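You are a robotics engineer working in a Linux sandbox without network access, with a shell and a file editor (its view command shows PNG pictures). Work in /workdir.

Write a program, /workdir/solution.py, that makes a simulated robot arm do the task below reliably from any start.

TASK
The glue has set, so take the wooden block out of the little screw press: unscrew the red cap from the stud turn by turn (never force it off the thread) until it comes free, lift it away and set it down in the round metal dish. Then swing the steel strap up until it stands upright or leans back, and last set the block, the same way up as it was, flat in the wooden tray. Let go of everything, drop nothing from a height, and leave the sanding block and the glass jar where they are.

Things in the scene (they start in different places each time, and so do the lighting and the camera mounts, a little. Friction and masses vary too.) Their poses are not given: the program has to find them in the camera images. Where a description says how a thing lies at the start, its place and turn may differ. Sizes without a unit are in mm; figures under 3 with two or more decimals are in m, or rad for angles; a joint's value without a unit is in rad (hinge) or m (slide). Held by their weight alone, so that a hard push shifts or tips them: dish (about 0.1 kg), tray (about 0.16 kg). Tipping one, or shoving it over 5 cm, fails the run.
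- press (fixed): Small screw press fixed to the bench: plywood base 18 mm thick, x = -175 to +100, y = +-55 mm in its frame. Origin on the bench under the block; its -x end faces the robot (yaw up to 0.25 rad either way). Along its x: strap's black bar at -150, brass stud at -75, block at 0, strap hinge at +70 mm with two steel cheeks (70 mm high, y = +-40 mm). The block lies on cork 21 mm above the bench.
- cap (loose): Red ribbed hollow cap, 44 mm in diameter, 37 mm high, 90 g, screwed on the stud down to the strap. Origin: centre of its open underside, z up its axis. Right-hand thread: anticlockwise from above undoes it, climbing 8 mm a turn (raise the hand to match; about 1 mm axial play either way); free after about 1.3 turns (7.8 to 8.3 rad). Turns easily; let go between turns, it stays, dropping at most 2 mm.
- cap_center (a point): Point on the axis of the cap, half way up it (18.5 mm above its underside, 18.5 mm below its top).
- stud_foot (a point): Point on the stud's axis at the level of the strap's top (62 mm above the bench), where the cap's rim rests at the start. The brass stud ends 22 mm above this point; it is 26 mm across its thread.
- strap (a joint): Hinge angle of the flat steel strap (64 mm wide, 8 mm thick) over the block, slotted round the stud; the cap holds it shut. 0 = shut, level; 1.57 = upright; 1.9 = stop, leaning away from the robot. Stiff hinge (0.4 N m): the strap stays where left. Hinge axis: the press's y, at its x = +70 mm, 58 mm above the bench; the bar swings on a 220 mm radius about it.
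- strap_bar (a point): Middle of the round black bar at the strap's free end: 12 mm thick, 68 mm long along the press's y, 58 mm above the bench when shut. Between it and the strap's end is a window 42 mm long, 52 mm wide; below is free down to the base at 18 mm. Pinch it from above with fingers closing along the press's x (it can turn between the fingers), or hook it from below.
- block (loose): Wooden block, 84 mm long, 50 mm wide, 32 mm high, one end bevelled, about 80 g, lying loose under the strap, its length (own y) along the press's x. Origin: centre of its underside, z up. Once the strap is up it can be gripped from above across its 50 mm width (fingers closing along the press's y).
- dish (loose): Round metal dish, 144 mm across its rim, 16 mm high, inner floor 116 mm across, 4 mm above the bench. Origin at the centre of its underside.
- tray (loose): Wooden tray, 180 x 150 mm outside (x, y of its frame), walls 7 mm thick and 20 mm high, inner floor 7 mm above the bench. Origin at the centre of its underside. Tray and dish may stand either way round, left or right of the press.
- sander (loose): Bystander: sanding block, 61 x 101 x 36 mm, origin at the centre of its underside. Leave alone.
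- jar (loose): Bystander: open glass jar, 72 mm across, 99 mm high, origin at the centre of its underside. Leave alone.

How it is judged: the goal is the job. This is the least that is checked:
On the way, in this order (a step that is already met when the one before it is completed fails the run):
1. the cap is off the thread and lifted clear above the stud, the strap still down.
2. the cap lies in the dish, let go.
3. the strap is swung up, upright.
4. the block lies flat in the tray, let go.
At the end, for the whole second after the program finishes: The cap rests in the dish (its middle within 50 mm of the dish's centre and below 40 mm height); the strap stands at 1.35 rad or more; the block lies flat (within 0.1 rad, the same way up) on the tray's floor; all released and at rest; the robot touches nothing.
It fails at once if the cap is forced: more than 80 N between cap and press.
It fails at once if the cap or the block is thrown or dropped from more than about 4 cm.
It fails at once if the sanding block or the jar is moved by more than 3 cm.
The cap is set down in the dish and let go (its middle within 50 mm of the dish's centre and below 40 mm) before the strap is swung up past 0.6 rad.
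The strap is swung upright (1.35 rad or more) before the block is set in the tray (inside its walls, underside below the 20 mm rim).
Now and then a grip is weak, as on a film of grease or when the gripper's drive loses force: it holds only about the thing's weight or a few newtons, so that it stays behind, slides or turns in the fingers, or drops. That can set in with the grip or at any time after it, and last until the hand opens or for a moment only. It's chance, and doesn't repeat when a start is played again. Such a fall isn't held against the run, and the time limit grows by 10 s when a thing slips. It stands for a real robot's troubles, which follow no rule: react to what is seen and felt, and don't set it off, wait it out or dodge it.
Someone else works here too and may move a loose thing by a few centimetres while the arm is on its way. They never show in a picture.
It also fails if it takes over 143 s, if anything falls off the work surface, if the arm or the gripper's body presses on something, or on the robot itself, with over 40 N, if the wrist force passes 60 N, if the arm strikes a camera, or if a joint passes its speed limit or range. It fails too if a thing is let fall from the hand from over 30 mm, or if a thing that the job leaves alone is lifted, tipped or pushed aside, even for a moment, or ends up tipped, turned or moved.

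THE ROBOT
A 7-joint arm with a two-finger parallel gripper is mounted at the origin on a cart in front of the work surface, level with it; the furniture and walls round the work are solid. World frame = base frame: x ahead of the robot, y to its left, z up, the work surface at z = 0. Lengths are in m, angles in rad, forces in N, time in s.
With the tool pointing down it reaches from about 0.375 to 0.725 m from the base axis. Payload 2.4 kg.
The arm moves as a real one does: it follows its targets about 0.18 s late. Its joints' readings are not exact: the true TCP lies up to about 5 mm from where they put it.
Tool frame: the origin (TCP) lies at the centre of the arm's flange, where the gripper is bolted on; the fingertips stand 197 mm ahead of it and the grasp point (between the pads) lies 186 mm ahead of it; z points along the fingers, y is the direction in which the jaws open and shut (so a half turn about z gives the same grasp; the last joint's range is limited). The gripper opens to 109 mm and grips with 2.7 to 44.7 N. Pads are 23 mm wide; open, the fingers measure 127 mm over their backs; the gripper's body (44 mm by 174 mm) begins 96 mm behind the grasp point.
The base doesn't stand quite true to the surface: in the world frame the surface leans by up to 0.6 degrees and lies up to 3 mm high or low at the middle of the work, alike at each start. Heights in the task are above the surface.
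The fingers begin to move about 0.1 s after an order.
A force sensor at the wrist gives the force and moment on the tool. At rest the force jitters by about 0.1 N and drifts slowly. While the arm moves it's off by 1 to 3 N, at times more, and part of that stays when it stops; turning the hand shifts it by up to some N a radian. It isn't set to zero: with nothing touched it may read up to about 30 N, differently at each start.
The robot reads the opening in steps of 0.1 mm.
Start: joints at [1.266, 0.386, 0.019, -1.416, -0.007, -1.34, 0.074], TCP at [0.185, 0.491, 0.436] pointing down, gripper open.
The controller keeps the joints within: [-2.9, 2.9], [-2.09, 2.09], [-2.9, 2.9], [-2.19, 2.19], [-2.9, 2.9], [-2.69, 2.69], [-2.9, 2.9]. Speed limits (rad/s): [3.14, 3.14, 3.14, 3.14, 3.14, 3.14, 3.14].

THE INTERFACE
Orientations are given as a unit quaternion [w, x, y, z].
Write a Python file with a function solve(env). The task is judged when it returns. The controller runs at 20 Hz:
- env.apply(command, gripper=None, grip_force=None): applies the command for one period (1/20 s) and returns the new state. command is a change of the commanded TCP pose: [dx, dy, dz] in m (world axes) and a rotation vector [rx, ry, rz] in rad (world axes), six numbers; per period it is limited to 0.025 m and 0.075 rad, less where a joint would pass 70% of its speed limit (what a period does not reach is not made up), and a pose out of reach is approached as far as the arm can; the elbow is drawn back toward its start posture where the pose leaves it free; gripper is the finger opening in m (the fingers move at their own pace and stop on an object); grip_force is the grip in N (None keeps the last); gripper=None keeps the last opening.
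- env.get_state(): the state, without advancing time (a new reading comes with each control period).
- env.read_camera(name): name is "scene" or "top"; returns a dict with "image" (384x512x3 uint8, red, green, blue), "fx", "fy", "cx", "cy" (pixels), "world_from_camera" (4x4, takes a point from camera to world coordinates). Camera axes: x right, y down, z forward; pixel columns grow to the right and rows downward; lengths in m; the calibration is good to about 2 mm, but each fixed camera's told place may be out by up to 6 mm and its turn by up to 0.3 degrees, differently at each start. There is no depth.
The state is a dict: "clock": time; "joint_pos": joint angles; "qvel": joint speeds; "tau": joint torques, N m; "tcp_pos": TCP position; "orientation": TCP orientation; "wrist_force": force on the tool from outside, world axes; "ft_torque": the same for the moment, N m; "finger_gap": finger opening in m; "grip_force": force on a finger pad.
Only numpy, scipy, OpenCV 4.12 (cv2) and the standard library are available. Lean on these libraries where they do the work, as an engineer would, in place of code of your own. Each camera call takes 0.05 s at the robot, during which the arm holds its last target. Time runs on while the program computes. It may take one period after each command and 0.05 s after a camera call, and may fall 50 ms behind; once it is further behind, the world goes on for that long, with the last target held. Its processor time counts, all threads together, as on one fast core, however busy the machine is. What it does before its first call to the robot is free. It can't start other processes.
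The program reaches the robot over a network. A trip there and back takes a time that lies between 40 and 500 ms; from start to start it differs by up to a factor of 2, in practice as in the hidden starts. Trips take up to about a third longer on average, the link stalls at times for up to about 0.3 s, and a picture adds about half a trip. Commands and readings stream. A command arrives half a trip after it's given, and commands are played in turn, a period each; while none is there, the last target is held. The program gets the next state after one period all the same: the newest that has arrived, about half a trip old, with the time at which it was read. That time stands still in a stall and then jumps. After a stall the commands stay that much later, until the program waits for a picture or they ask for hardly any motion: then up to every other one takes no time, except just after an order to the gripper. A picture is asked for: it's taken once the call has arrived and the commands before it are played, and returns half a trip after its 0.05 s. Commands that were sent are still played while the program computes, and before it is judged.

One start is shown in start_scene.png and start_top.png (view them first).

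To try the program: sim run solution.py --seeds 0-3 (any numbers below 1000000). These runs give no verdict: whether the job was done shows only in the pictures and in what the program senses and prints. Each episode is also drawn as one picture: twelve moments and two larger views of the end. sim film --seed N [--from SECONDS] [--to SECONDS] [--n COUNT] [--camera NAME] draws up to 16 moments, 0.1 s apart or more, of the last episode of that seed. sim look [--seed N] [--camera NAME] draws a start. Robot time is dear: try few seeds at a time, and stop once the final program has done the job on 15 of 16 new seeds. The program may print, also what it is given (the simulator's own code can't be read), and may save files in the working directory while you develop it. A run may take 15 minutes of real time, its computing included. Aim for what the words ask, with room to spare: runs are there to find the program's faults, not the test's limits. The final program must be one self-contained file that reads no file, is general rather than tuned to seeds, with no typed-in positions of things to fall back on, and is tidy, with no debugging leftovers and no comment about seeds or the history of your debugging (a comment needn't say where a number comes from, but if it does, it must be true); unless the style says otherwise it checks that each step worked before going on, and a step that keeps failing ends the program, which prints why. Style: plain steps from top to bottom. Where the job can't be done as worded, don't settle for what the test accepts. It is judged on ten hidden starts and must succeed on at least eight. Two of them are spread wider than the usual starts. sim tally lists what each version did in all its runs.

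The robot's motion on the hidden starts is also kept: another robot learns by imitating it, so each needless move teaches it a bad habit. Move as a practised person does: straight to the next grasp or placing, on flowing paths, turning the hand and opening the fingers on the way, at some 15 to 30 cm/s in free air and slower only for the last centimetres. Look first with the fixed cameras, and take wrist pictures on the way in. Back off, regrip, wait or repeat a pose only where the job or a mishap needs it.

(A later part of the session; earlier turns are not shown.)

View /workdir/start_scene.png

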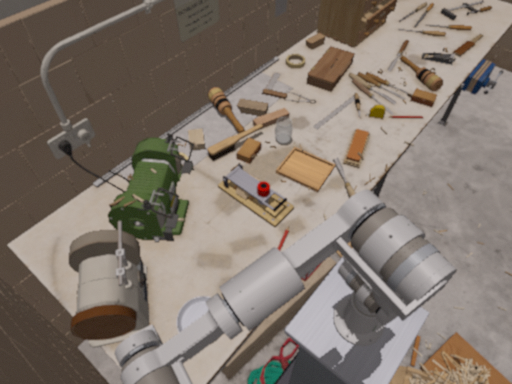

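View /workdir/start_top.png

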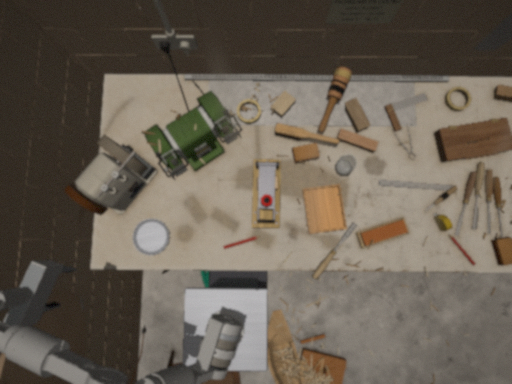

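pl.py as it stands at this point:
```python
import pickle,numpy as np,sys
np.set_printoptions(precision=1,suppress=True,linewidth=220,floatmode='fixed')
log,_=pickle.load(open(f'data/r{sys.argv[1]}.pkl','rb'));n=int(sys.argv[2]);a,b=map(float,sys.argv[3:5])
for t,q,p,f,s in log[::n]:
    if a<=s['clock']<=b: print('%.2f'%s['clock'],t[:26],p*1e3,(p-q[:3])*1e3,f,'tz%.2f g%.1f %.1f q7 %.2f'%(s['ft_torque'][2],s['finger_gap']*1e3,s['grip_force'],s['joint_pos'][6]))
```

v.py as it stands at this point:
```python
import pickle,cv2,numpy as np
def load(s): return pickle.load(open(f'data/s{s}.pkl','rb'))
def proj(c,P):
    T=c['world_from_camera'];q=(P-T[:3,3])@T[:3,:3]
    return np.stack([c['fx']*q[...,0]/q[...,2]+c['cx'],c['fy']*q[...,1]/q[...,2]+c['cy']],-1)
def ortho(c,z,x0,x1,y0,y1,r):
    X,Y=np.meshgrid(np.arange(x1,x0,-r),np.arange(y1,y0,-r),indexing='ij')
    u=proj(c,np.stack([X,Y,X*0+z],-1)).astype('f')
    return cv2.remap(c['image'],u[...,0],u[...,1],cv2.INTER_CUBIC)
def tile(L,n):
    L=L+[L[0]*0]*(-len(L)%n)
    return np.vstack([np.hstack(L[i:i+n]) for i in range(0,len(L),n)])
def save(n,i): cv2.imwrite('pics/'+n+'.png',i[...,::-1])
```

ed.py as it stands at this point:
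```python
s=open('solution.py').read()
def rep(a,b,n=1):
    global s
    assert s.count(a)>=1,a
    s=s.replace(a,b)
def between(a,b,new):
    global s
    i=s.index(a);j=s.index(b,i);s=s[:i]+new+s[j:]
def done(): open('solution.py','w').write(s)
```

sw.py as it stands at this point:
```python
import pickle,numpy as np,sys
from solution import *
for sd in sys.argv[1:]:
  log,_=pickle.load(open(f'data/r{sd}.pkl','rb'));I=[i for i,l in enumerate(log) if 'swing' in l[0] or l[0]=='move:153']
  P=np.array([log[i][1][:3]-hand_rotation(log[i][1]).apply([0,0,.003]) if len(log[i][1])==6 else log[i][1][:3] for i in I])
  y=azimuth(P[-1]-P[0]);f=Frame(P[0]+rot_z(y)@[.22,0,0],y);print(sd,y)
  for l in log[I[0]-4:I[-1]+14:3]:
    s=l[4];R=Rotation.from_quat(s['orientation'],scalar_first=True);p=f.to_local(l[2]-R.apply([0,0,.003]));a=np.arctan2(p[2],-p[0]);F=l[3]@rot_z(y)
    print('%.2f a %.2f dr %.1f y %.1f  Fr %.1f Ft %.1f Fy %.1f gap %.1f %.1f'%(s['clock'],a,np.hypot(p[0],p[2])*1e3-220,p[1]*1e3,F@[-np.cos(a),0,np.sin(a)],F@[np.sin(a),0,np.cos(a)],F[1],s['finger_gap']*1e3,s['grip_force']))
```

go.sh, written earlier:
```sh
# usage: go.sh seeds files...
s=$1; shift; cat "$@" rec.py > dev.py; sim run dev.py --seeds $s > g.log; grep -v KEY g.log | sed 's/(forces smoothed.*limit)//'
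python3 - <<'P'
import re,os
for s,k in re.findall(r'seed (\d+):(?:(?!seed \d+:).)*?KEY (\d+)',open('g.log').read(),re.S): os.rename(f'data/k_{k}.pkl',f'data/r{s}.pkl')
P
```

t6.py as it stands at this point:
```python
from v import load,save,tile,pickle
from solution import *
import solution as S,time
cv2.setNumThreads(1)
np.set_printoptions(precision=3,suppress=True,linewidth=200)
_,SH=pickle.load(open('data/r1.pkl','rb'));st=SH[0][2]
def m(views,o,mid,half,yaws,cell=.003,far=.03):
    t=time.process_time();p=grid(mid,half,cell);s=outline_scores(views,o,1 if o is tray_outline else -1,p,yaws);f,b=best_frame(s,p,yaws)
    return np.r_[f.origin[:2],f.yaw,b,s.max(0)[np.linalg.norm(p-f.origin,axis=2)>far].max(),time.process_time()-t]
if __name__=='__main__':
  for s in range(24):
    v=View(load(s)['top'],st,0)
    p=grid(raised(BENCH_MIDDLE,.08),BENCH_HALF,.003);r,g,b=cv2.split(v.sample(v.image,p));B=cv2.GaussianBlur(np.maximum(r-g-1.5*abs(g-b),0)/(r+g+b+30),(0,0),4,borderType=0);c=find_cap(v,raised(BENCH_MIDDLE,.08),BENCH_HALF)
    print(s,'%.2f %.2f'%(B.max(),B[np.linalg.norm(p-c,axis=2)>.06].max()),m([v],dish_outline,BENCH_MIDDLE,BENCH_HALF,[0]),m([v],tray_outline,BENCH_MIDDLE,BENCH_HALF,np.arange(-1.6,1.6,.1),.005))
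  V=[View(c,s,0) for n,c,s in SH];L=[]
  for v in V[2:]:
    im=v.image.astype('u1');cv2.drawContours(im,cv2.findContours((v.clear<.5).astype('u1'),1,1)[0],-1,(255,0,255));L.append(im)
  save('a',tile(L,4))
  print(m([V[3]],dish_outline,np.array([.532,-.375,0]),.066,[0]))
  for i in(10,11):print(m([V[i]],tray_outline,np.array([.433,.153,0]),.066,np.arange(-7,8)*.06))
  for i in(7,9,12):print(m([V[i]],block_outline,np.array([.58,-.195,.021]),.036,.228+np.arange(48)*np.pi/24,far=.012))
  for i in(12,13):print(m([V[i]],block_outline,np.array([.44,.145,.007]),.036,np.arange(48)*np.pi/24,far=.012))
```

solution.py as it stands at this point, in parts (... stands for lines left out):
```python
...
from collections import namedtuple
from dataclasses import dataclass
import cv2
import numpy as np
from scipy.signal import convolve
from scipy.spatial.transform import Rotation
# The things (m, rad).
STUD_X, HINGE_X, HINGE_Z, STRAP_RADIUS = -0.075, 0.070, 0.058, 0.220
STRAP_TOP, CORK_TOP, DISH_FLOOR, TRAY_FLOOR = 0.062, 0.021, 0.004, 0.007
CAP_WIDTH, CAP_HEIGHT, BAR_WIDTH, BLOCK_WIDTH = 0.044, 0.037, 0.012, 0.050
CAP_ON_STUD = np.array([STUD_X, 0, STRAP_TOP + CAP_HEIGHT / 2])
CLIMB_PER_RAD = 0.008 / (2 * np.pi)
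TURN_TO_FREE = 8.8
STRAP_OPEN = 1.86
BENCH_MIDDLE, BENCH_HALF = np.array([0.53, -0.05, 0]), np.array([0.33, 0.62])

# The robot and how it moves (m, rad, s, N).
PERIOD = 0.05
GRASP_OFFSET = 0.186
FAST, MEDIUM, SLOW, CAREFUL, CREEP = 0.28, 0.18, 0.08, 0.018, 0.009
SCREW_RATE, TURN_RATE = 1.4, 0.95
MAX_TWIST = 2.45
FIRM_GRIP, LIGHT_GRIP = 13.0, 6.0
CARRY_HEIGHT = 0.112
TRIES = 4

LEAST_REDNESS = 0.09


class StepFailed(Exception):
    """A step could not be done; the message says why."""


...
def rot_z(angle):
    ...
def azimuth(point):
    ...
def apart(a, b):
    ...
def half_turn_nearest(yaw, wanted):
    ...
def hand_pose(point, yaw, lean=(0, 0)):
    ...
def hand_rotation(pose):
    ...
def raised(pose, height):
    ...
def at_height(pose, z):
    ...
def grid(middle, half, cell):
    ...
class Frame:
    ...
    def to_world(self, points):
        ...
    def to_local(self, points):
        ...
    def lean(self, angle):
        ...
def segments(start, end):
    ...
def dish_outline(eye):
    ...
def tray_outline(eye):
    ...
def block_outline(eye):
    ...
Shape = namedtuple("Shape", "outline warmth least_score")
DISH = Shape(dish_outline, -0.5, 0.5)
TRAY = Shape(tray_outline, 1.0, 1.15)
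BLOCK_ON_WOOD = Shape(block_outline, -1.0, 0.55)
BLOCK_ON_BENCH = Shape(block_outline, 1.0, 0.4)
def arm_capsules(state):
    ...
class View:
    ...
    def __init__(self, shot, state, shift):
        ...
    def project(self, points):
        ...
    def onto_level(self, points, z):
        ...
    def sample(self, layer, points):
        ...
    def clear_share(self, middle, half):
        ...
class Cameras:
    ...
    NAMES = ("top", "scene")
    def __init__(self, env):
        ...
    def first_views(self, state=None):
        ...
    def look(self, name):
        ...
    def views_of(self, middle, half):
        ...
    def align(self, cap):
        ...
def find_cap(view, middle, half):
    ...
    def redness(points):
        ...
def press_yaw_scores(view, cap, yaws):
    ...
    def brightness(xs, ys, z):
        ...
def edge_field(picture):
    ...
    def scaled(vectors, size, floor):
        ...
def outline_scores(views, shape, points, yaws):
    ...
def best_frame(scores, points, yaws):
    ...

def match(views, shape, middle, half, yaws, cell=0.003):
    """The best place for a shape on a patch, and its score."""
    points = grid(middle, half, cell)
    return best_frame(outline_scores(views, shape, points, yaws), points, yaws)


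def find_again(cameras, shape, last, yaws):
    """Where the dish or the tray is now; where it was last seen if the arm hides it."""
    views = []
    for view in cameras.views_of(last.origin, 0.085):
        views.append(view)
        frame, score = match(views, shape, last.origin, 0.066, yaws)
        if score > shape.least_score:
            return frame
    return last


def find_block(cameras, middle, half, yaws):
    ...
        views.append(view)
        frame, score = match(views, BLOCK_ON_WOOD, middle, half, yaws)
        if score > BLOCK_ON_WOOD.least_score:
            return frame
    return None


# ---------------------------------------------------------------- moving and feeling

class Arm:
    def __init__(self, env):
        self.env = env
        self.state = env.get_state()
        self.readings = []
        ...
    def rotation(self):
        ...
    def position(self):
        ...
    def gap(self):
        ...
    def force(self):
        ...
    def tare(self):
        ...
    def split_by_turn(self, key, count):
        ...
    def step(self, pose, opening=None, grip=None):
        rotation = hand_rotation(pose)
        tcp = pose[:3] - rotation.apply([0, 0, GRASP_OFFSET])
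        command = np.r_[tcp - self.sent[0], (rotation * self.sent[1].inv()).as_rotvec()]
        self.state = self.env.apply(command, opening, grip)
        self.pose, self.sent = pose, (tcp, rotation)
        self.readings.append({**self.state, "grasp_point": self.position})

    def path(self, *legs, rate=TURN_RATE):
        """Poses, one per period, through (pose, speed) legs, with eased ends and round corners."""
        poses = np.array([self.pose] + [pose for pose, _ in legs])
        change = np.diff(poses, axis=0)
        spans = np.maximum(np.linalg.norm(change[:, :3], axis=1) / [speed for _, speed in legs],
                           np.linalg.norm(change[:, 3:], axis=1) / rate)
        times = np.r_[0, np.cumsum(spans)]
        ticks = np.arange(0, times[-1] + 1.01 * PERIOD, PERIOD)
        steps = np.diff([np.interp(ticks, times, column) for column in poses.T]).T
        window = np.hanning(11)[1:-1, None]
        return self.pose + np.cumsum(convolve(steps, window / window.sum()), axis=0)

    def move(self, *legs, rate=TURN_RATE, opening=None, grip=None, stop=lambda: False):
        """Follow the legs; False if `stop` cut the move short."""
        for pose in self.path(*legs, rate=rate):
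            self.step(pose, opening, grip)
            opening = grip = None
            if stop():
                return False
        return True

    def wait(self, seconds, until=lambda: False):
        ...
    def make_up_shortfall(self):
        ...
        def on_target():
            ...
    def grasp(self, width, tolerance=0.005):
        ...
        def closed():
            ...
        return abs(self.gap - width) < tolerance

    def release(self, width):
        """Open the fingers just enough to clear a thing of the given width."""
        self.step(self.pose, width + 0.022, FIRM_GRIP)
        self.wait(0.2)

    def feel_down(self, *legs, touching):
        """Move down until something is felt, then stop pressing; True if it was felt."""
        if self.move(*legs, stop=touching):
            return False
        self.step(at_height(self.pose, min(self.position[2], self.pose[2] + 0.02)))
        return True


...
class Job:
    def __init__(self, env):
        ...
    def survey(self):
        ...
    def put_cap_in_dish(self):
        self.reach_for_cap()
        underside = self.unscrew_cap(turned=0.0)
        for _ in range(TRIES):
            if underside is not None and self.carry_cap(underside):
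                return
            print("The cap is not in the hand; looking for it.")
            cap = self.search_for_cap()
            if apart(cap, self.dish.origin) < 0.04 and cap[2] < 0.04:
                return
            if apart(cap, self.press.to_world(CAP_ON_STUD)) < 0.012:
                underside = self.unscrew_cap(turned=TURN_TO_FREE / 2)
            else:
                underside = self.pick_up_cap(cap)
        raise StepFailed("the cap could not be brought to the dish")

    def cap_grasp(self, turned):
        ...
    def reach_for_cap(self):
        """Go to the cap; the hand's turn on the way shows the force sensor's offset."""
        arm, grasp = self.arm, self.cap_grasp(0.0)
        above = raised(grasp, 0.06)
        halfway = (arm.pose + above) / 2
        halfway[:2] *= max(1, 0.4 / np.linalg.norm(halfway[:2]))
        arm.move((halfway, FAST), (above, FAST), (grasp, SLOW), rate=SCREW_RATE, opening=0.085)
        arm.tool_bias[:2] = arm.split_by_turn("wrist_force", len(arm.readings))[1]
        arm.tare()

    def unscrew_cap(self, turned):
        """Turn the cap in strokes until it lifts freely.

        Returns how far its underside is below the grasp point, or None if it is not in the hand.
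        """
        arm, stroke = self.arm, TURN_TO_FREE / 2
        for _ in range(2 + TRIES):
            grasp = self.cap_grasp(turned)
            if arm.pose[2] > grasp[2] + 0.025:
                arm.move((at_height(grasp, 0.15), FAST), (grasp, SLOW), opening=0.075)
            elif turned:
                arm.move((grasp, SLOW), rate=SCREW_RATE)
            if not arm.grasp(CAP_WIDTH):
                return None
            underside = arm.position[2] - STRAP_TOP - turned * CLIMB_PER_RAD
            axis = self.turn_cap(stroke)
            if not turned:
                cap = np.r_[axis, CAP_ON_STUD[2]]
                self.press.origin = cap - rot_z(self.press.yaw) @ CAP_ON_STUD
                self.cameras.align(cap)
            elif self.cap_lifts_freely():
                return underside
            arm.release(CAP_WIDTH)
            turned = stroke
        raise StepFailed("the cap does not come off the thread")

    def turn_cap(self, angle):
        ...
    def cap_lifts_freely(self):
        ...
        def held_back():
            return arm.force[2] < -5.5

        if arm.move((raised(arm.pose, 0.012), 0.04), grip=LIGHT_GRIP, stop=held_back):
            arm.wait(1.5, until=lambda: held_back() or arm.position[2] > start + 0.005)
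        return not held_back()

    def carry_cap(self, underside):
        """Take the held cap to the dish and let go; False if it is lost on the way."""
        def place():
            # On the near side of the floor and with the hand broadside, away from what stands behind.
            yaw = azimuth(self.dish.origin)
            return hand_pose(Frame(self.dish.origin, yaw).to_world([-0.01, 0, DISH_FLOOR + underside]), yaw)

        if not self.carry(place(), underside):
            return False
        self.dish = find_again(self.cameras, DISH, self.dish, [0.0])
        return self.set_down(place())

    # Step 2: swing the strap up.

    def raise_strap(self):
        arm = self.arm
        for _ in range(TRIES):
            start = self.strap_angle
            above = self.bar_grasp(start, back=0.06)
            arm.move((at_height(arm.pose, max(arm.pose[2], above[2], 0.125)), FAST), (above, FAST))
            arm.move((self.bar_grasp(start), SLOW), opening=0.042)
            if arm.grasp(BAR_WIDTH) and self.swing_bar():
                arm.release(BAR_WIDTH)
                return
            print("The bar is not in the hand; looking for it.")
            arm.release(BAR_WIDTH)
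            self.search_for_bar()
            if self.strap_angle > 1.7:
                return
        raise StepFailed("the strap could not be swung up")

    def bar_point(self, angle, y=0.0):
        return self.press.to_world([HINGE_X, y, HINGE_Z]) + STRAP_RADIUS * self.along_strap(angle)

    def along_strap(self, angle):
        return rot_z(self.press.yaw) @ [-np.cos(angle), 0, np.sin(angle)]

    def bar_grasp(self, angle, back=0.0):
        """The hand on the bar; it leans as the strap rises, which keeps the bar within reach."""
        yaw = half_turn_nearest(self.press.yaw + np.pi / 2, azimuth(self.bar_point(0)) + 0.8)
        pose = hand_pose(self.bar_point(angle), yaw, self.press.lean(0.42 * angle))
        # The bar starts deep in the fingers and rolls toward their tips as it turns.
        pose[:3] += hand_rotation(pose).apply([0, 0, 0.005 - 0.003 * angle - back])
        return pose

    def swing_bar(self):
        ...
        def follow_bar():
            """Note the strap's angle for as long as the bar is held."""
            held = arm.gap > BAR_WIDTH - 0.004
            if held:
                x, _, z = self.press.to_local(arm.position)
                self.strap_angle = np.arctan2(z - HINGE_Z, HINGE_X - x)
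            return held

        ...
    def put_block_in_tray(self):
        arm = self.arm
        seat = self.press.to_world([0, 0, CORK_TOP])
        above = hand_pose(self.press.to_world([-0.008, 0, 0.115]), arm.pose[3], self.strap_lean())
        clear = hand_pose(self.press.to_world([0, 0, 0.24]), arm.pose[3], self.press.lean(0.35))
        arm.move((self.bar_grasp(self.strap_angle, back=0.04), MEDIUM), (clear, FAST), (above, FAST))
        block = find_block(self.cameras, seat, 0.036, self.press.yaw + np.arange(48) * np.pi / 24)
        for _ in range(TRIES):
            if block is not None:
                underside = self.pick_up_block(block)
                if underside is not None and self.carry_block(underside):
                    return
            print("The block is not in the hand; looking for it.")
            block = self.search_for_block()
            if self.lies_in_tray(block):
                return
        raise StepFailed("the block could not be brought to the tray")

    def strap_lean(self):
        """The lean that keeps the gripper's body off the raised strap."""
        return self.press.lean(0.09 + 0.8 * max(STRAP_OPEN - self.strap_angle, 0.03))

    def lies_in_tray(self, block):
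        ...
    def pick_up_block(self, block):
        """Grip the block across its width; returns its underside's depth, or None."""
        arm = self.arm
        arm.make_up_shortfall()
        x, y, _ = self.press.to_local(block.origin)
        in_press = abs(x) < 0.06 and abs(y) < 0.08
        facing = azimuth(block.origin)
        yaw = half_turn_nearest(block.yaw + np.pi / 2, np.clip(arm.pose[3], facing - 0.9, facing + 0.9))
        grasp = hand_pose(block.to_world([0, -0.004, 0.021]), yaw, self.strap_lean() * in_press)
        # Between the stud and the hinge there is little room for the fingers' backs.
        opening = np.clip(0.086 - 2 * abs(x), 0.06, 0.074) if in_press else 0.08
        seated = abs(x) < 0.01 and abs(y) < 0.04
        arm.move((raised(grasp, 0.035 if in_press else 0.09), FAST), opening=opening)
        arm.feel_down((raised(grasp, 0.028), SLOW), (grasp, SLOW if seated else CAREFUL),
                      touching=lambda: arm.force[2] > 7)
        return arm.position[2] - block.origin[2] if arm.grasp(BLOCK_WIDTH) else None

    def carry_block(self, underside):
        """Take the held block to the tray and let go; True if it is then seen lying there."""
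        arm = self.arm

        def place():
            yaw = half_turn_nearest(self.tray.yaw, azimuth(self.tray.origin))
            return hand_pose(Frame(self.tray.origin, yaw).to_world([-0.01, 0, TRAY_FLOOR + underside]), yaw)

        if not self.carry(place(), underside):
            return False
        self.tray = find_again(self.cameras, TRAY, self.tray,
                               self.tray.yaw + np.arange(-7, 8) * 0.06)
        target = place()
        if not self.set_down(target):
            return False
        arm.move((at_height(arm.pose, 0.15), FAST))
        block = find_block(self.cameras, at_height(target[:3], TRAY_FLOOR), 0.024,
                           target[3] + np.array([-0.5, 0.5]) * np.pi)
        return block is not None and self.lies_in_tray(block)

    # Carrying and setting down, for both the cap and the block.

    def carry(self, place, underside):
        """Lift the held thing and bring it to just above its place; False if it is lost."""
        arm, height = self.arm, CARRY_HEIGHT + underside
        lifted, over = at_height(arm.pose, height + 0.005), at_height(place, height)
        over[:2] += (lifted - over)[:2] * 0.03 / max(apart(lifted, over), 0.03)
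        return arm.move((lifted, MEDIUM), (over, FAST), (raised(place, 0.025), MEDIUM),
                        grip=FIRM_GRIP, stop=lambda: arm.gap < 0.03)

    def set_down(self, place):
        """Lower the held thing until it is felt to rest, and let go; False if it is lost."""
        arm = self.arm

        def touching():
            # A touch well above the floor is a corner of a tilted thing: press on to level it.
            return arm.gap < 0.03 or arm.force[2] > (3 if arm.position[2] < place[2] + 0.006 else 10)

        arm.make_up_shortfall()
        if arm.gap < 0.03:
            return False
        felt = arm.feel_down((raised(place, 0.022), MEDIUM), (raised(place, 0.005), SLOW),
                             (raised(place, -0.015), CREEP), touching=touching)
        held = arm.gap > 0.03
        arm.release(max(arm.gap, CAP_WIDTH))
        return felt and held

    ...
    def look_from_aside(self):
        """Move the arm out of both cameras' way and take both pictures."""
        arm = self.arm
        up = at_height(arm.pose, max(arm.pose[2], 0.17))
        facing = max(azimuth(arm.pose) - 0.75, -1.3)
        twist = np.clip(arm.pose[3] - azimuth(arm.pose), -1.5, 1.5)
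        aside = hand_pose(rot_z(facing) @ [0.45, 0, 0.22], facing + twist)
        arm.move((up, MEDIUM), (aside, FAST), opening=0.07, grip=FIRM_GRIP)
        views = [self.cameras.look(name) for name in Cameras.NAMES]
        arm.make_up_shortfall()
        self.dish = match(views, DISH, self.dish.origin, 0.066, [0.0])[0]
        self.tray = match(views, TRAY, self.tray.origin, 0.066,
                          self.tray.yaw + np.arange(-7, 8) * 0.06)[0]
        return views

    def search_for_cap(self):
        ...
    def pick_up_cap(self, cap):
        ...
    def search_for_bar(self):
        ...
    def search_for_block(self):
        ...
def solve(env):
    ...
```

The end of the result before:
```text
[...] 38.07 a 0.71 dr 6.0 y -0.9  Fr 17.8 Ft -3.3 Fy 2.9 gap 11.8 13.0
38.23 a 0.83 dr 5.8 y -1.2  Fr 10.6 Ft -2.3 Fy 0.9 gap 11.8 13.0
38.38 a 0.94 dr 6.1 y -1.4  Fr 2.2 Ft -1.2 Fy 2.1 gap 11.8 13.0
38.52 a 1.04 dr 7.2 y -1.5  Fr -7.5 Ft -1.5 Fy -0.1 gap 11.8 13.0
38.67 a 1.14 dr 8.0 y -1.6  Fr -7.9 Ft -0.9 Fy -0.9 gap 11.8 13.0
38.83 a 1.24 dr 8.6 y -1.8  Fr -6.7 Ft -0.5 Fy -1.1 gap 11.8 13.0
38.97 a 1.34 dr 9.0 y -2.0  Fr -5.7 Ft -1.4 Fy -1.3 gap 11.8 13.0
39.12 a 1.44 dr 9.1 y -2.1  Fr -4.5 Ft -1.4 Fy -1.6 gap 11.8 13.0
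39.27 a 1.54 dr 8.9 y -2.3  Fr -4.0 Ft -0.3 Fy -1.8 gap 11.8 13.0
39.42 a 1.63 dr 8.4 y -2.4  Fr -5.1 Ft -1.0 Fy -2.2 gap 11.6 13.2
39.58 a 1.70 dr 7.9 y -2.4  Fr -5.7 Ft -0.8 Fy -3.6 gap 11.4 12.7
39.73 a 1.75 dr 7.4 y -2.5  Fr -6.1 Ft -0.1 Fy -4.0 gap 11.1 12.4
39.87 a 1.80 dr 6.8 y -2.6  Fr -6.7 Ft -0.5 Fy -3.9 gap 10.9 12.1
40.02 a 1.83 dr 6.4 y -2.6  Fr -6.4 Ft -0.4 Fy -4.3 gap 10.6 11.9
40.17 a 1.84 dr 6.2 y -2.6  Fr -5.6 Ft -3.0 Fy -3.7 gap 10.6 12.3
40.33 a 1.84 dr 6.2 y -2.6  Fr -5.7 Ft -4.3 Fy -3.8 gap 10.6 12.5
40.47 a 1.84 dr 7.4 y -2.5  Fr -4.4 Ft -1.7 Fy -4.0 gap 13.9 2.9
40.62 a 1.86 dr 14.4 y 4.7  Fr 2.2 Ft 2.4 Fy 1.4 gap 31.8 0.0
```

```bash
cd /workdir; python3 pl.py 21 6 18 27; cat > t8.py <<'E'
from v import save,tile,pickle
from solution import *
L=[]
for sd,k in((20,3),(21,6),(1,7)):
    _,SH=pickle.load(open(f'data/r{sd}.pkl','rb'))
    v=View(SH[1][1],SH[1][2],0);c=find_cap(v,np.array([.52,-.15,.0805]),.1);ys=np.arange(-.4,.4,.004);y=ys[press_yaw_scores(v,c,ys).argmax()];f=Frame(c-rot_z(y)@CAP_ON_STUD,y)
    u=v.project(f.to_world([.06,0,.17])).astype(int)-[35,55]
    im=cv2.resize(SH[k][1]['image'][u[1]:u[1]+110,u[0]:u[0]+70],None,fx=9,fy=9,interpolation=cv2.INTER_CUBIC)
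    for a in(1.57,1.7,1.8,1.9):
        for yy in(-.034,.034):
            for r in(0,.22):cv2.circle(im,((v.project(f.to_world([.07-r*np.cos(a),yy,.058+r*np.sin(a)]))-u+.5)*9).astype(int),3,(255,0,255),-1)
    L.append(im)
save('a',tile(L,3))
E
python3 t8.py
```

View /workdir/pics/a.png

```text
18.16 move<cap_lifts_freely<unsc [ 537.6 -134.2   94.7] [-0.4 -2.5 -8.4] [ 1.4 -0.5  2.7] tz-0.42 g43.6 6.0 q7 -1.60
18.45 move<cap_lifts_freely<unsc [ 537.5 -132.2   96.9] [-0.4 -0.5 -8.9] [ 0.8 -0.6  0.1] tz-0.39 g43.8 6.0 q7 -1.64
18.75 move<carry<carry_cap<put_c [ 538.1 -131.3  105.3] [ 0.2  0.4 -6.9] [ 0.8 -0.5  0.1] tz-0.39 g43.8 6.0 q7 -1.67
19.06 move<carry<carry_cap<put_c [ 538.6 -131.1  107.1] [  1.3  11.1 -30.7] [ 0.8 -0.6 -0.1] tz-0.40 g43.5 13.0 q7 -1.70
19.36 move<carry<carry_cap<put_c [ 539.3 -132.6  123.7] [  3.7  35.6 -14.2] [0.4 0.1 0.7] tz-0.39 g43.5 13.0 q7 -1.71
19.66 move<carry<carry_cap<put_c [ 538.9 -148.4  140.5] [ 5.0 46.0  3.3] [ 0.8 -1.4  0.6] tz-0.41 g43.5 13.0 q7 -1.60
19.95 move<carry<carry_cap<put_c [ 537.2 -172.7  141.8] [ 5.0 47.9  5.1] [ 1.5 -0.6 -0.3] tz-0.38 g43.5 13.0 q7 -1.41
20.25 move<carry<carry_cap<put_c [ 535.5 -199.1  141.2] [ 5.1 47.8  5.1] [ 0.7 -0.7  0.2] tz-0.33 g43.5 13.0 q7 -1.21
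20.54 move<carry<carry_cap<put_c [ 534.0 -224.6  140.5] [ 5.3 48.5  5.1] [ 1.4 -0.9  0.4] tz-0.26 g43.5 13.0 q7 -1.01
20.86 move<carry<carry_cap<put_c [ 532.8 -251.1  139.9] [ 5.8 48.3  5.1] [ 0.5 -0.2 -0.3] tz-0.15 g43.5 13.0 q7 -0.78
21.16 move<carry<carry_cap<put_c [ 531.2 -277.3  139.2] [ 5.9 48.3  5.0] [ 0.9 -0.3 -0.5] tz-0.05 g43.5 13.0 q7 -0.57
21.45 move<carry<carry_cap<put_c [ 529.5 -302.9  138.6] [ 5.8 47.2 16.6] [ 0.3  0.8 -0.4] tz0.05 g43.5 13.0 q7 -0.35
21.76 move<carry<carry_cap<put_c [ 527.8 -329.8  137.2] [ 5.4 38.8 63.1] [0.6 0.7 0.6] tz0.17 g43.5 13.0 q7 -0.12
22.05 move<carry<carry_cap<put_c [ 527.2 -354.3  113.8] [ 5.3 22.8 63.0] [ 0.9 -0.6  0.3] tz0.23 g43.5 13.0 q7 -0.01
22.91 move<feel_down<set_down<ca [ 523.4 -376.1   52.1] [ 5.1 -0.8  6.6] [-0.5 -0.6 -0.1] tz0.24 g43.5 13.0 q7 -0.01
23.21 move<feel_down<set_down<ca [ 521.8 -376.9   50.5] [ 5.9 -2.8 20.2] [-0.0  0.1 -0.2] tz0.23 g43.5 13.0 q7 -0.01
23.51 move<feel_down<set_down<ca [ 516.3 -374.7   39.2] [ 0.4 -0.6 12.1] [-0.3  0.4  0.3] tz0.23 g43.5 13.0 q7 -0.00
23.80 move<feel_down<set_down<ca [ 516.4 -375.1   32.6] [ 0.5 -1.0  8.2] [0.0 0.1 1.8] tz0.23 g43.5 13.0 q7 0.01
24.10 move<feel_down<set_down<ca [ 516.1 -375.0   28.0] [ 0.2 -0.8  6.2] [-0.5 -0.0  2.0] tz0.24 g43.5 13.0 q7 0.02
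24.39 move<feel_down<set_down<ca [ 516.0 -374.8   24.9] [ 0.1 -0.7  5.9] [-0.4 -0.2  1.4] tz0.24 g43.5 13.0 q7 0.02
24.71 move<feel_down<set_down<ca [ 516.0 -374.6   22.0] [ 0.1 -0.5  5.7] [-0.3  0.1  1.7] tz0.24 g43.4 13.0 q7 0.03
25.00 move<feel_down<set_down<ca [ 516.2 -374.3   19.4] [ 0.3 -0.2  5.8] [-0.2  0.3  2.2] tz0.23 g43.0 13.0 q7 0.04
25.30 move<feel_down<set_down<ca [ 516.4 -374.4   16.8] [ 0.5 -0.2  5.7] [-0.3  0.2  2.1] tz0.24 g42.8 13.0 q7 0.04
25.60 release<set_down<carry_cap [ 516.2 -374.6   14.1] [ 0.3 -0.5  3.5] [0.1 0.3 1.9] tz0.24 g42.8 13.0 q7 0.05
25.91 wait<release<search_for_ca [ 516.1 -374.7   12.2] [ 0.2 -0.6  1.5] [-0.1  0.4  1.8] tz0.24 g42.8 13.0 q7 0.05
26.21 move<search_for_cap<put_ca [ 515.7 -374.8   11.3] [-0.2 -0.7 -2.3] [-0.2  0.4  0.9] tz0.23 g63.9 0.0 q7 0.06
26.51 move<search_for_cap<put_ca [ 515.7 -374.5   10.7] [ -0.2  -0.4 -45.0] [-0.2  0.0  1.2] tz0.24 g66.0 0.2 q7 0.06
26.81 move<search_for_cap<put_ca [ 513.8 -373.1   23.0] [ -2.1   1.0 -86.6] [-0.5 -0.1  0.6] tz0.23 g66.0 0.0 q7 0.06
```

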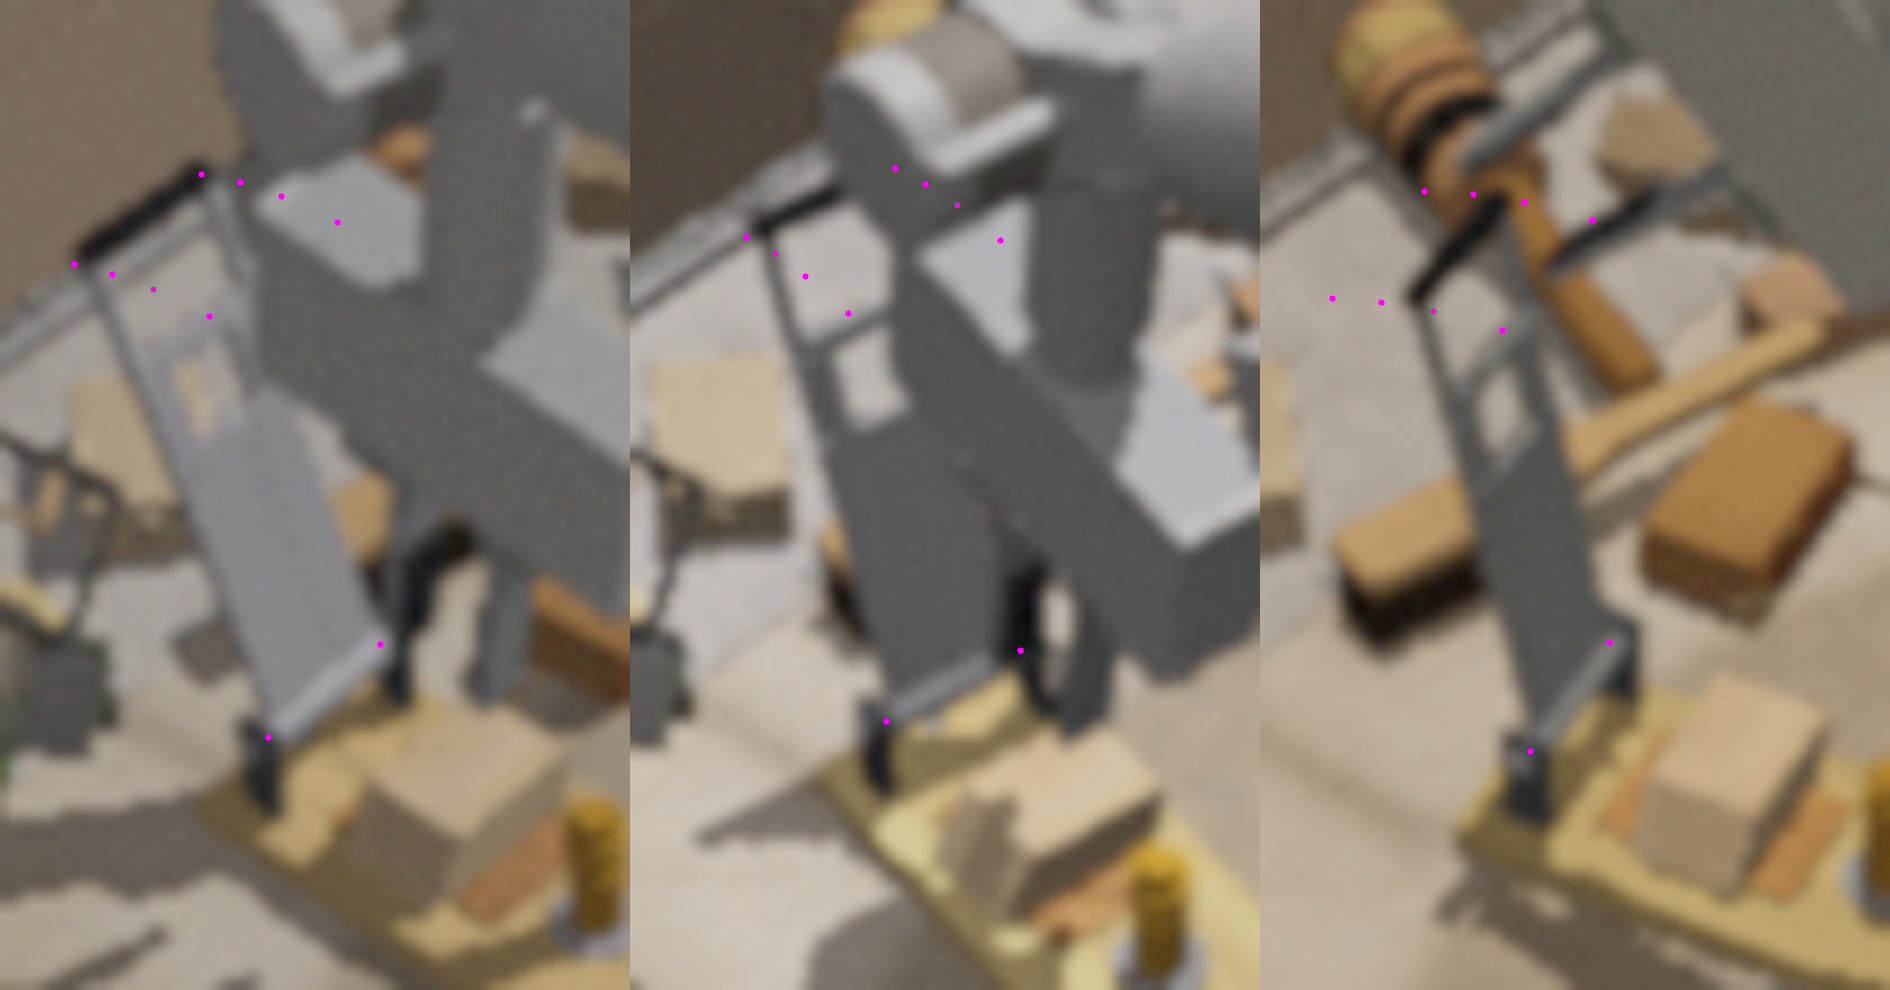

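```bash
cd /workdir; python3 - <<'E'
from ed import *
rep("SCREW_RATE, TURN_RATE = 1.4, 0.95","TURN_RATE = 1.4")
rep(", rate=SCREW_RATE","");rep(",\n                         rate=SCREW_RATE","");rep(", rate=TURN_RATE","");rep(", rate=rate","")
between("        spans = np.maximum","        times =",'''        turns = np.maximum(np.linalg.norm(change[:, 3:], axis=1),
                           np.abs(change[:, 3] - np.diff(azimuth(poses.T))))
        spans = np.maximum(np.linalg.norm(change[:, :3], axis=1) / [speed for _, speed in legs],
                           turns / TURN_RATE)
''')
rep("STRAP_OPEN = 1.86","STRAP_OPEN = 1.84")
rep("0.005 - 0.003 * angle - back","0.013 - 0.005 * angle - back")
rep("0.09 + 0.8 * max(STRAP_OPEN - self.strap_angle, 0.03)","0.06 + 0.8 * max(STRAP_OPEN - self.strap_angle, 0.03)")
between("def find_again","# ---------------------------------------------------------------- moving",'''def find_near(cameras, shape, middle, half, yaws):
    """Take a fresh look for a shape near a given place; None if it is not seen."""
    views = []
    size = np.abs(shape.outline(np.ones(3))).max()
    for view in cameras.views_of(raised(middle, 0.015), size):
        views.append(view)
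        frame, score = match(views, shape, middle, half, yaws)
        if score > shape.least_score:
            return frame
    return None


''')
between("    def carry_cap","    def bar_point",'''    def carry_cap(self, underside):
        """Take the held cap to the dish and let go; True if it is then seen lying there."""
        if not self.deliver(self.dish, DISH, [0.0], DISH_FLOOR, underside):
            return False
        self.reach_for_bar()
        middle = raised(self.dish.origin, DISH_FLOOR + CAP_HEIGHT / 2)
        sightings = (find_cap(view, middle, 0.07) for view in self.cameras.views_of(middle, 0.03))
        return any(seen is not None and apart(seen, middle) < 0.04 for seen in sightings)

    # Step 2: swing the strap up.

    def raise_strap(self):
        arm = self.arm
        for _ in range(TRIES):
            arm.make_up_shortfall()
            grasp = self.bar_grasp(self.strap_angle)
            arm.move((self.bar_grasp(self.strap_angle, back=0.035), MEDIUM), (grasp, SLOW), opening=0.042)
            swung = arm.grasp(BAR_WIDTH) and self.swing_bar()
            arm.release(BAR_WIDTH)
            if swung:
                return
            print("The bar is not in the hand; looking for it.")
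            self.search_for_bar()
            self.reach_for_bar()
        raise StepFailed("the strap could not be swung up")

    def reach_for_bar(self):
        arm, above = self.arm, self.bar_grasp(self.strap_angle, back=0.07)
        arm.move((at_height(arm.pose, max(arm.pose[2], 0.125)), FAST), (above, FAST))

''')
rep('''cap[2] < 0.04:
                return''','''cap[2] < 0.04:
                self.reach_for_bar()
                return''')
rep("back=0.04), MEDIUM), (clear, FAST), (above, FAST))","back=0.045), MEDIUM), (clear, FAST), (above, FAST),\n                 opening=0.074)")
rep("find_block(self.cameras, seat,","find_near(self.cameras, BLOCK_ON_WOOD, seat,")
rep("[0, -0.004, 0.021]","[0, -0.004, 0.018]")
between("        arm.move((raised(grasp, 0.035 if","        return arm.position[2] - block",'''        arm.feel_down((raised(grasp, 0.045 if in_press else 0.12), FAST), (raised(grasp, 0.032), MEDIUM),
                      (grasp, SLOW if seated else CAREFUL), opening=opening, touching=lambda: arm.force[2] > 7)
''')
rep("def feel_down(self, *legs, touching):","def feel_down(self, *legs, touching, opening=None):")
rep("self.move(*legs, stop=touching)","self.move(*legs, opening=opening, stop=touching)")
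between("        \"\"\"Move down until something is felt","\n\n# ------",'''        """Move down; if something is felt on the way, stop pressing on it."""
        if not self.move(*legs, opening=opening, stop=touching):
            self.step(at_height(self.pose, min(self.position[2], self.pose[2] + 0.02)))
''')
between("    def carry_block","    def carry(self",'''    def carry_block(self, underside):
        """Take the held block to the tray and let go; True if it is then seen lying there."""
        arm = self.arm
        if not self.deliver(self.tray, TRAY, NUDGE_TURNS, TRAY_FLOOR, underside):
            return False
        arm.move((at_height(arm.pose, 0.15), FAST))
        block = find_near(self.cameras, BLOCK_ON_WOOD, at_height(arm.pose[:3], TRAY_FLOOR), 0.024,
                          arm.pose[3] + np.array([-0.5, 0.5]) * np.pi)
        return block is not None and self.lies_in_tray(block)

    # Carrying and setting down, for both the cap and the block.

    def deliver(self, holder, shape, turns, floor, underside):
        """Bring the held thing over the dish or tray, look again and set it down; False if lost."""
        def place():
            # On the near side and with the hand broadside, clear of what may stand behind.
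            facing = azimuth(holder.origin)
            yaw = facing if shape is DISH else half_turn_nearest(holder.yaw, facing)
            return hand_pose(Frame(holder.origin, yaw).to_world([-0.01, 0, floor + underside]), yaw)

        if not self.carry(place(), underside):
            return False
        seen = find_near(self.cameras, shape, holder.origin, NUDGE, holder.yaw + np.array(turns))
        if seen is not None:
            holder.origin, holder.yaw = seen.origin, seen.yaw
        else:
            self.look_from_aside()
            if not self.carry(place(), underside):
                return False
        return self.set_down(place())

''')
rep("at_height(arm.pose, height + 0.005)","at_height(arm.pose, max(arm.pose[2], height))")
rep("felt = arm.feel_down((raised(place, 0.022), MEDIUM), (raised(place, 0.005), SLOW),\n                             (raised(place, -0.015)","arm.feel_down((raised(place, 0.022), MEDIUM), (raised(place, 0.005), SLOW),\n                      (raised(place, -0.009)")
rep("return felt and held","return held")
rep("(aside, FAST), opening=0.07, grip=FIRM_GRIP)","(aside, FAST))")
between("        self.dish = match(views","        return views",'''        for holder, shape, turns in ((self.dish, DISH, [0.0]), (self.tray, TRAY, NUDGE_TURNS)):
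            seen, score = match(views, shape, holder.origin, NUDGE, holder.yaw + np.array(turns))
            if score > shape.least_score:
                holder.origin, holder.yaw = seen.origin, seen.yaw
''')
rep("LEAST_REDNESS = 0.09","# How far a loose thing may have been shifted and turned since it was last seen.\nNUDGE, NUDGE_TURNS = 0.066, np.arange(-7, 8) * 0.06\nLEAST_REDNESS = 0.09")
done()
E
python3 -c "import solution" && bash go.sh 2-7 solution.py dbg.py; python3 sw.py 2 3 | awk 'NR%2'
```

```text
seed 2: ran (45.03 s, 0.53 s of it while the program computed)
  peaks : {'wrist_N': 24.53, 'joint_speed': 0.44}; upsets: ['dish was moved 19 mm at 5.6 s']
  printed:
    dish_ ['T'] [ 0.461 -0.278] off [ -69. -228.] yaw 0.00 score 0.92
    tray_ ['T'] [0.42 0.2 ] off [-110.  250.] yaw 0.00 score 1.63
    dish_ ['S'] [ 0.467 -0.281] off [ 6. -3.] yaw 0.00 score 0.84
    block ['S'] [ 0.582 -0.111] off [0. 3.] yaw -0.20 score 0.83
    tray_ ['S'] [0.408 0.2  ] off [-12.   0.] yaw -0.06 score 1.65
    block ['S'] [0.401 0.204] off [3. 3.] yaw -1.63 score 1.04
    Done: the cap is in the dish, the strap is up and the block is in the tray.
seed 3: ran (45.21 s, 0.57 s of it while the program computed)
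  peaks : {'wrist_N': 23.2, 'joint_speed': 0.44}; upsets: ['dish was moved 25 mm at 2.7 s']
  printed:
    dish_ ['T'] [0.434 0.241] off [-96. 291.] yaw 0.00 score 1.06
    tray_ ['T'] [ 0.49 -0.41] off [ -40. -360.] yaw 0.10 score 1.62
    dish_ ['S'] [0.416 0.274] off [-18.  33.] yaw 0.00 score 0.63
    block ['S'] [ 0.604 -0.191] off [0. 0.] yaw 0.06 score 0.61
    tray_ ['S'] [ 0.484 -0.392] off [-6. 18.] yaw 0.10 score 1.46
    block ['S'] [ 0.477 -0.393] off [3. 0.] yaw -1.47 score 1.03
    Done: the cap is in the dish, the strap is up and the block is in the tray.
seed 4: ran (45.1 s, 0.55 s of it while the program computed)
  peaks : {'wrist_N': 25.54, 'joint_speed': 0.45}
  printed:
    dish_ ['T'] [0.419 0.19 ] off [-111.  240.] yaw 0.00 score 0.93
    tray_ ['T'] [ 0.445 -0.275] off [ -85. -225.] yaw -0.10 score 1.57
    dish_ ['S'] [0.416 0.193] off [-3.  3.] yaw 0.00 score 0.63
    block ['S'] [ 0.586 -0.087] off [0. 3.] yaw -0.20 score 0.77
    tray_ ['S'] [ 0.445 -0.266] off [0. 9.] yaw -0.10 score 1.57
    block ['S'] [ 0.435 -0.265] off [0. 0.] yaw -1.67 score 1.16
    Done: the cap is in the dish, the strap is up and the block is in the tray.
seed 5: ran (45.71 s, 0.55 s of it while the program computed)
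  peaks : {'wrist_N': 16.92, 'joint_speed': 0.46}
  printed:
    dish_ ['T'] [ 0.551 -0.395] off [  21. -345.] yaw 0.00 score 0.96
    tray_ ['T'] [0.37 0.26] off [-160.  310.] yaw 0.10 score 1.63
    dish_ ['S'] [ 0.548 -0.389] off [-3.  6.] yaw 0.00 score 0.68
    block ['S'] [ 0.599 -0.115] off [-3.  3.] yaw -0.10 score 0.88
    tray_ ['S'] [0.361 0.269] off [-9.  9.] yaw 0.10 score 1.66
    block ['S'] [0.354 0.271] off [3. 3.] yaw -1.47 score 0.95
    Done: the cap is in the dish, the strap is up and the block is in the tray.
seed 6: ran (44.32 s, 0.5 s of it while the program computed)
  peaks : {'wrist_N': 19.3, 'joint_speed': 0.47}
  printed:
    dish_ ['T'] [ 0.425 -0.326] off [-105. -276.] yaw 0.00 score 0.81
    tray_ ['T'] [0.375 0.205] off [-155.  255.] yaw 0.10 score 1.59
    dish_ ['S'] [ 0.422 -0.317] off [-3.  9.] yaw 0.00 score 0.67
    block ['S'] [ 0.58  -0.126] off [0. 0.] yaw -0.05 score 0.86
    tray_ ['S'] [0.369 0.211] off [-6.  6.] yaw 0.16 score 1.61
    block ['S'] [0.359 0.212] off [0. 3.] yaw -1.41 score 0.99
    Done: the cap is in the dish, the strap is up and the block is in the tray.
seed 7: ran (43.9 s, 0.53 s of it while the program computed)
  peaks : {'wrist_N': 16.41, 'joint_speed': 0.44}
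  printed:
    dish_ ['T'] [ 0.512 -0.452] off [ -18. -402.] yaw 0.00 score 0.97
    tray_ ['T'] [0.465 0.2  ] off [-65. 250.] yaw 0.00 score 1.66
    dish_ ['S'] [ 0.503 -0.44 ] off [-9. 12.] yaw 0.00 score 0.64
    block ['S'] [ 0.567 -0.135] off [0. 3.] yaw -0.12 score 0.68
    tray_ ['S'] [0.459 0.206] off [-6.  6.] yaw 0.06 score 1.59
    block ['S'] [0.449 0.208] off [0. 3.] yaw -1.51 score 1.17
    Done: the cap is in the dish, the strap is up and the block is in the tray.
seed 2 drawn, picture: /workdir/pics/film_44_2.png
seed 3 drawn, picture: /workdir/pics/film_44_3.png
seed 4 drawn, picture: /workdir/pics/film_44_4.png
seed 5 drawn, picture: /workdir/pics/film_44_5.png
seed 6 drawn, picture: /workdir/pics/film_44_6.png
seed 7 drawn, picture: /workdir/pics/film_44_7.png
6 run
2 -0.19599999999999962
28.69 a 0.00 dr -0.7 y 0.4  Fr -0.2 Ft -0.4 Fy 0.3 gap 11.8 13.0
28.99 a 0.00 dr -0.7 y 0.4  Fr -0.5 Ft -2.3 Fy 0.5 gap 11.8 13.0
29.29 a 0.01 dr -0.7 y 0.4  Fr 0.1 Ft -2.5 Fy 0.3 gap 11.8 13.0
29.59 a 0.08 dr -0.8 y 0.2  Fr 2.7 Ft -3.2 Fy 0.2 gap 11.8 13.0
29.89 a 0.27 dr -0.3 y -0.0  Fr 5.1 Ft -4.0 Fy -0.4 gap 11.8 13.0
30.19 a 0.46 dr 0.9 y -0.4  Fr 8.3 Ft -4.2 Fy 0.3 gap 11.8 13.0
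30.49 a 0.66 dr 2.9 y -0.8  Fr 12.8 Ft -3.7 Fy 0.7 gap 11.8 13.0
30.79 a 0.88 dr 4.1 y -1.2  Fr 5.0 Ft -3.8 Fy -0.1 gap 11.8 13.0
31.09 a 1.08 dr 6.8 y -1.7  Fr -4.7 Ft -3.4 Fy -1.2 gap 11.8 13.0
31.39 a 1.28 dr 9.1 y -2.1  Fr -4.6 Ft -3.2 Fy -1.7 gap 11.8 13.0
31.69 a 1.48 dr 10.8 y -2.5  Fr -3.7 Ft -3.4 Fy -3.9 gap 11.8 13.0
31.99 a 1.65 dr 11.4 y -2.8  Fr -5.2 Ft -2.6 Fy -3.7 gap 11.8 13.0
32.29 a 1.76 dr 11.3 y -3.0  Fr -5.4 Ft -2.3 Fy -4.2 gap 11.8 13.0
32.58 a 1.82 dr 11.0 y -3.2  Fr -6.0 Ft -3.0 Fy -4.6 gap 11.8 13.0
32.89 a 1.83 dr 11.0 y -3.2  Fr -6.1 Ft -3.1 Fy -4.3 gap 11.8 13.0
3 0.05600000000000053
28.86 a 0.00 dr 1.1 y 0.3  Fr 3.3 Ft 6.6 Fy 2.4 gap 11.8 13.0
29.16 a 0.00 dr 1.1 y 0.3  Fr 3.4 Ft 6.1 Fy 1.7 gap 11.8 13.0
29.47 a 0.00 dr 1.1 y 0.3  Fr 3.0 Ft 4.1 Fy 1.1 gap 11.8 13.0
29.77 a 0.11 dr 1.2 y 0.1  Fr 4.9 Ft -4.3 Fy 1.7 gap 11.8 13.0
30.06 a 0.30 dr 2.0 y -0.2  Fr 4.0 Ft -3.1 Fy 2.1 gap 11.8 13.0
30.36 a 0.50 dr 3.5 y -0.8  Fr 7.4 Ft -2.5 Fy 1.4 gap 11.8 13.0
30.67 a 0.70 dr 5.7 y -1.4  Fr 10.4 Ft -2.7 Fy 3.1 gap 11.8 13.0
30.96 a 0.91 dr 7.6 y -2.1  Fr 5.2 Ft -2.9 Fy 2.5 gap 11.9 13.0
31.27 a 1.12 dr 10.1 y -2.7  Fr -7.3 Ft -3.0 Fy -2.6 gap 11.9 13.0
31.57 a 1.31 dr 11.9 y -3.4  Fr -7.3 Ft -2.2 Fy -5.4 gap 11.9 12.9
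31.87 a 1.51 dr 12.8 y -4.2  Fr -7.9 Ft -2.5 Fy -4.8 gap 11.9 13.0
32.16 a 1.66 dr 12.6 y -4.8  Fr -7.1 Ft -2.7 Fy -5.9 gap 11.9 12.9
32.47 a 1.77 dr 11.9 y -5.2  Fr -7.5 Ft -3.0 Fy -5.9 gap 11.9 12.9
32.77 a 1.82 dr 11.5 y -5.3  Fr -7.1 Ft -2.5 Fy -5.4 gap 11.9 12.9
33.07 a 1.82 dr 11.5 y -5.3  Fr -7.3 Ft -2.5 Fy -5.4 gap 11.9 12.9
```

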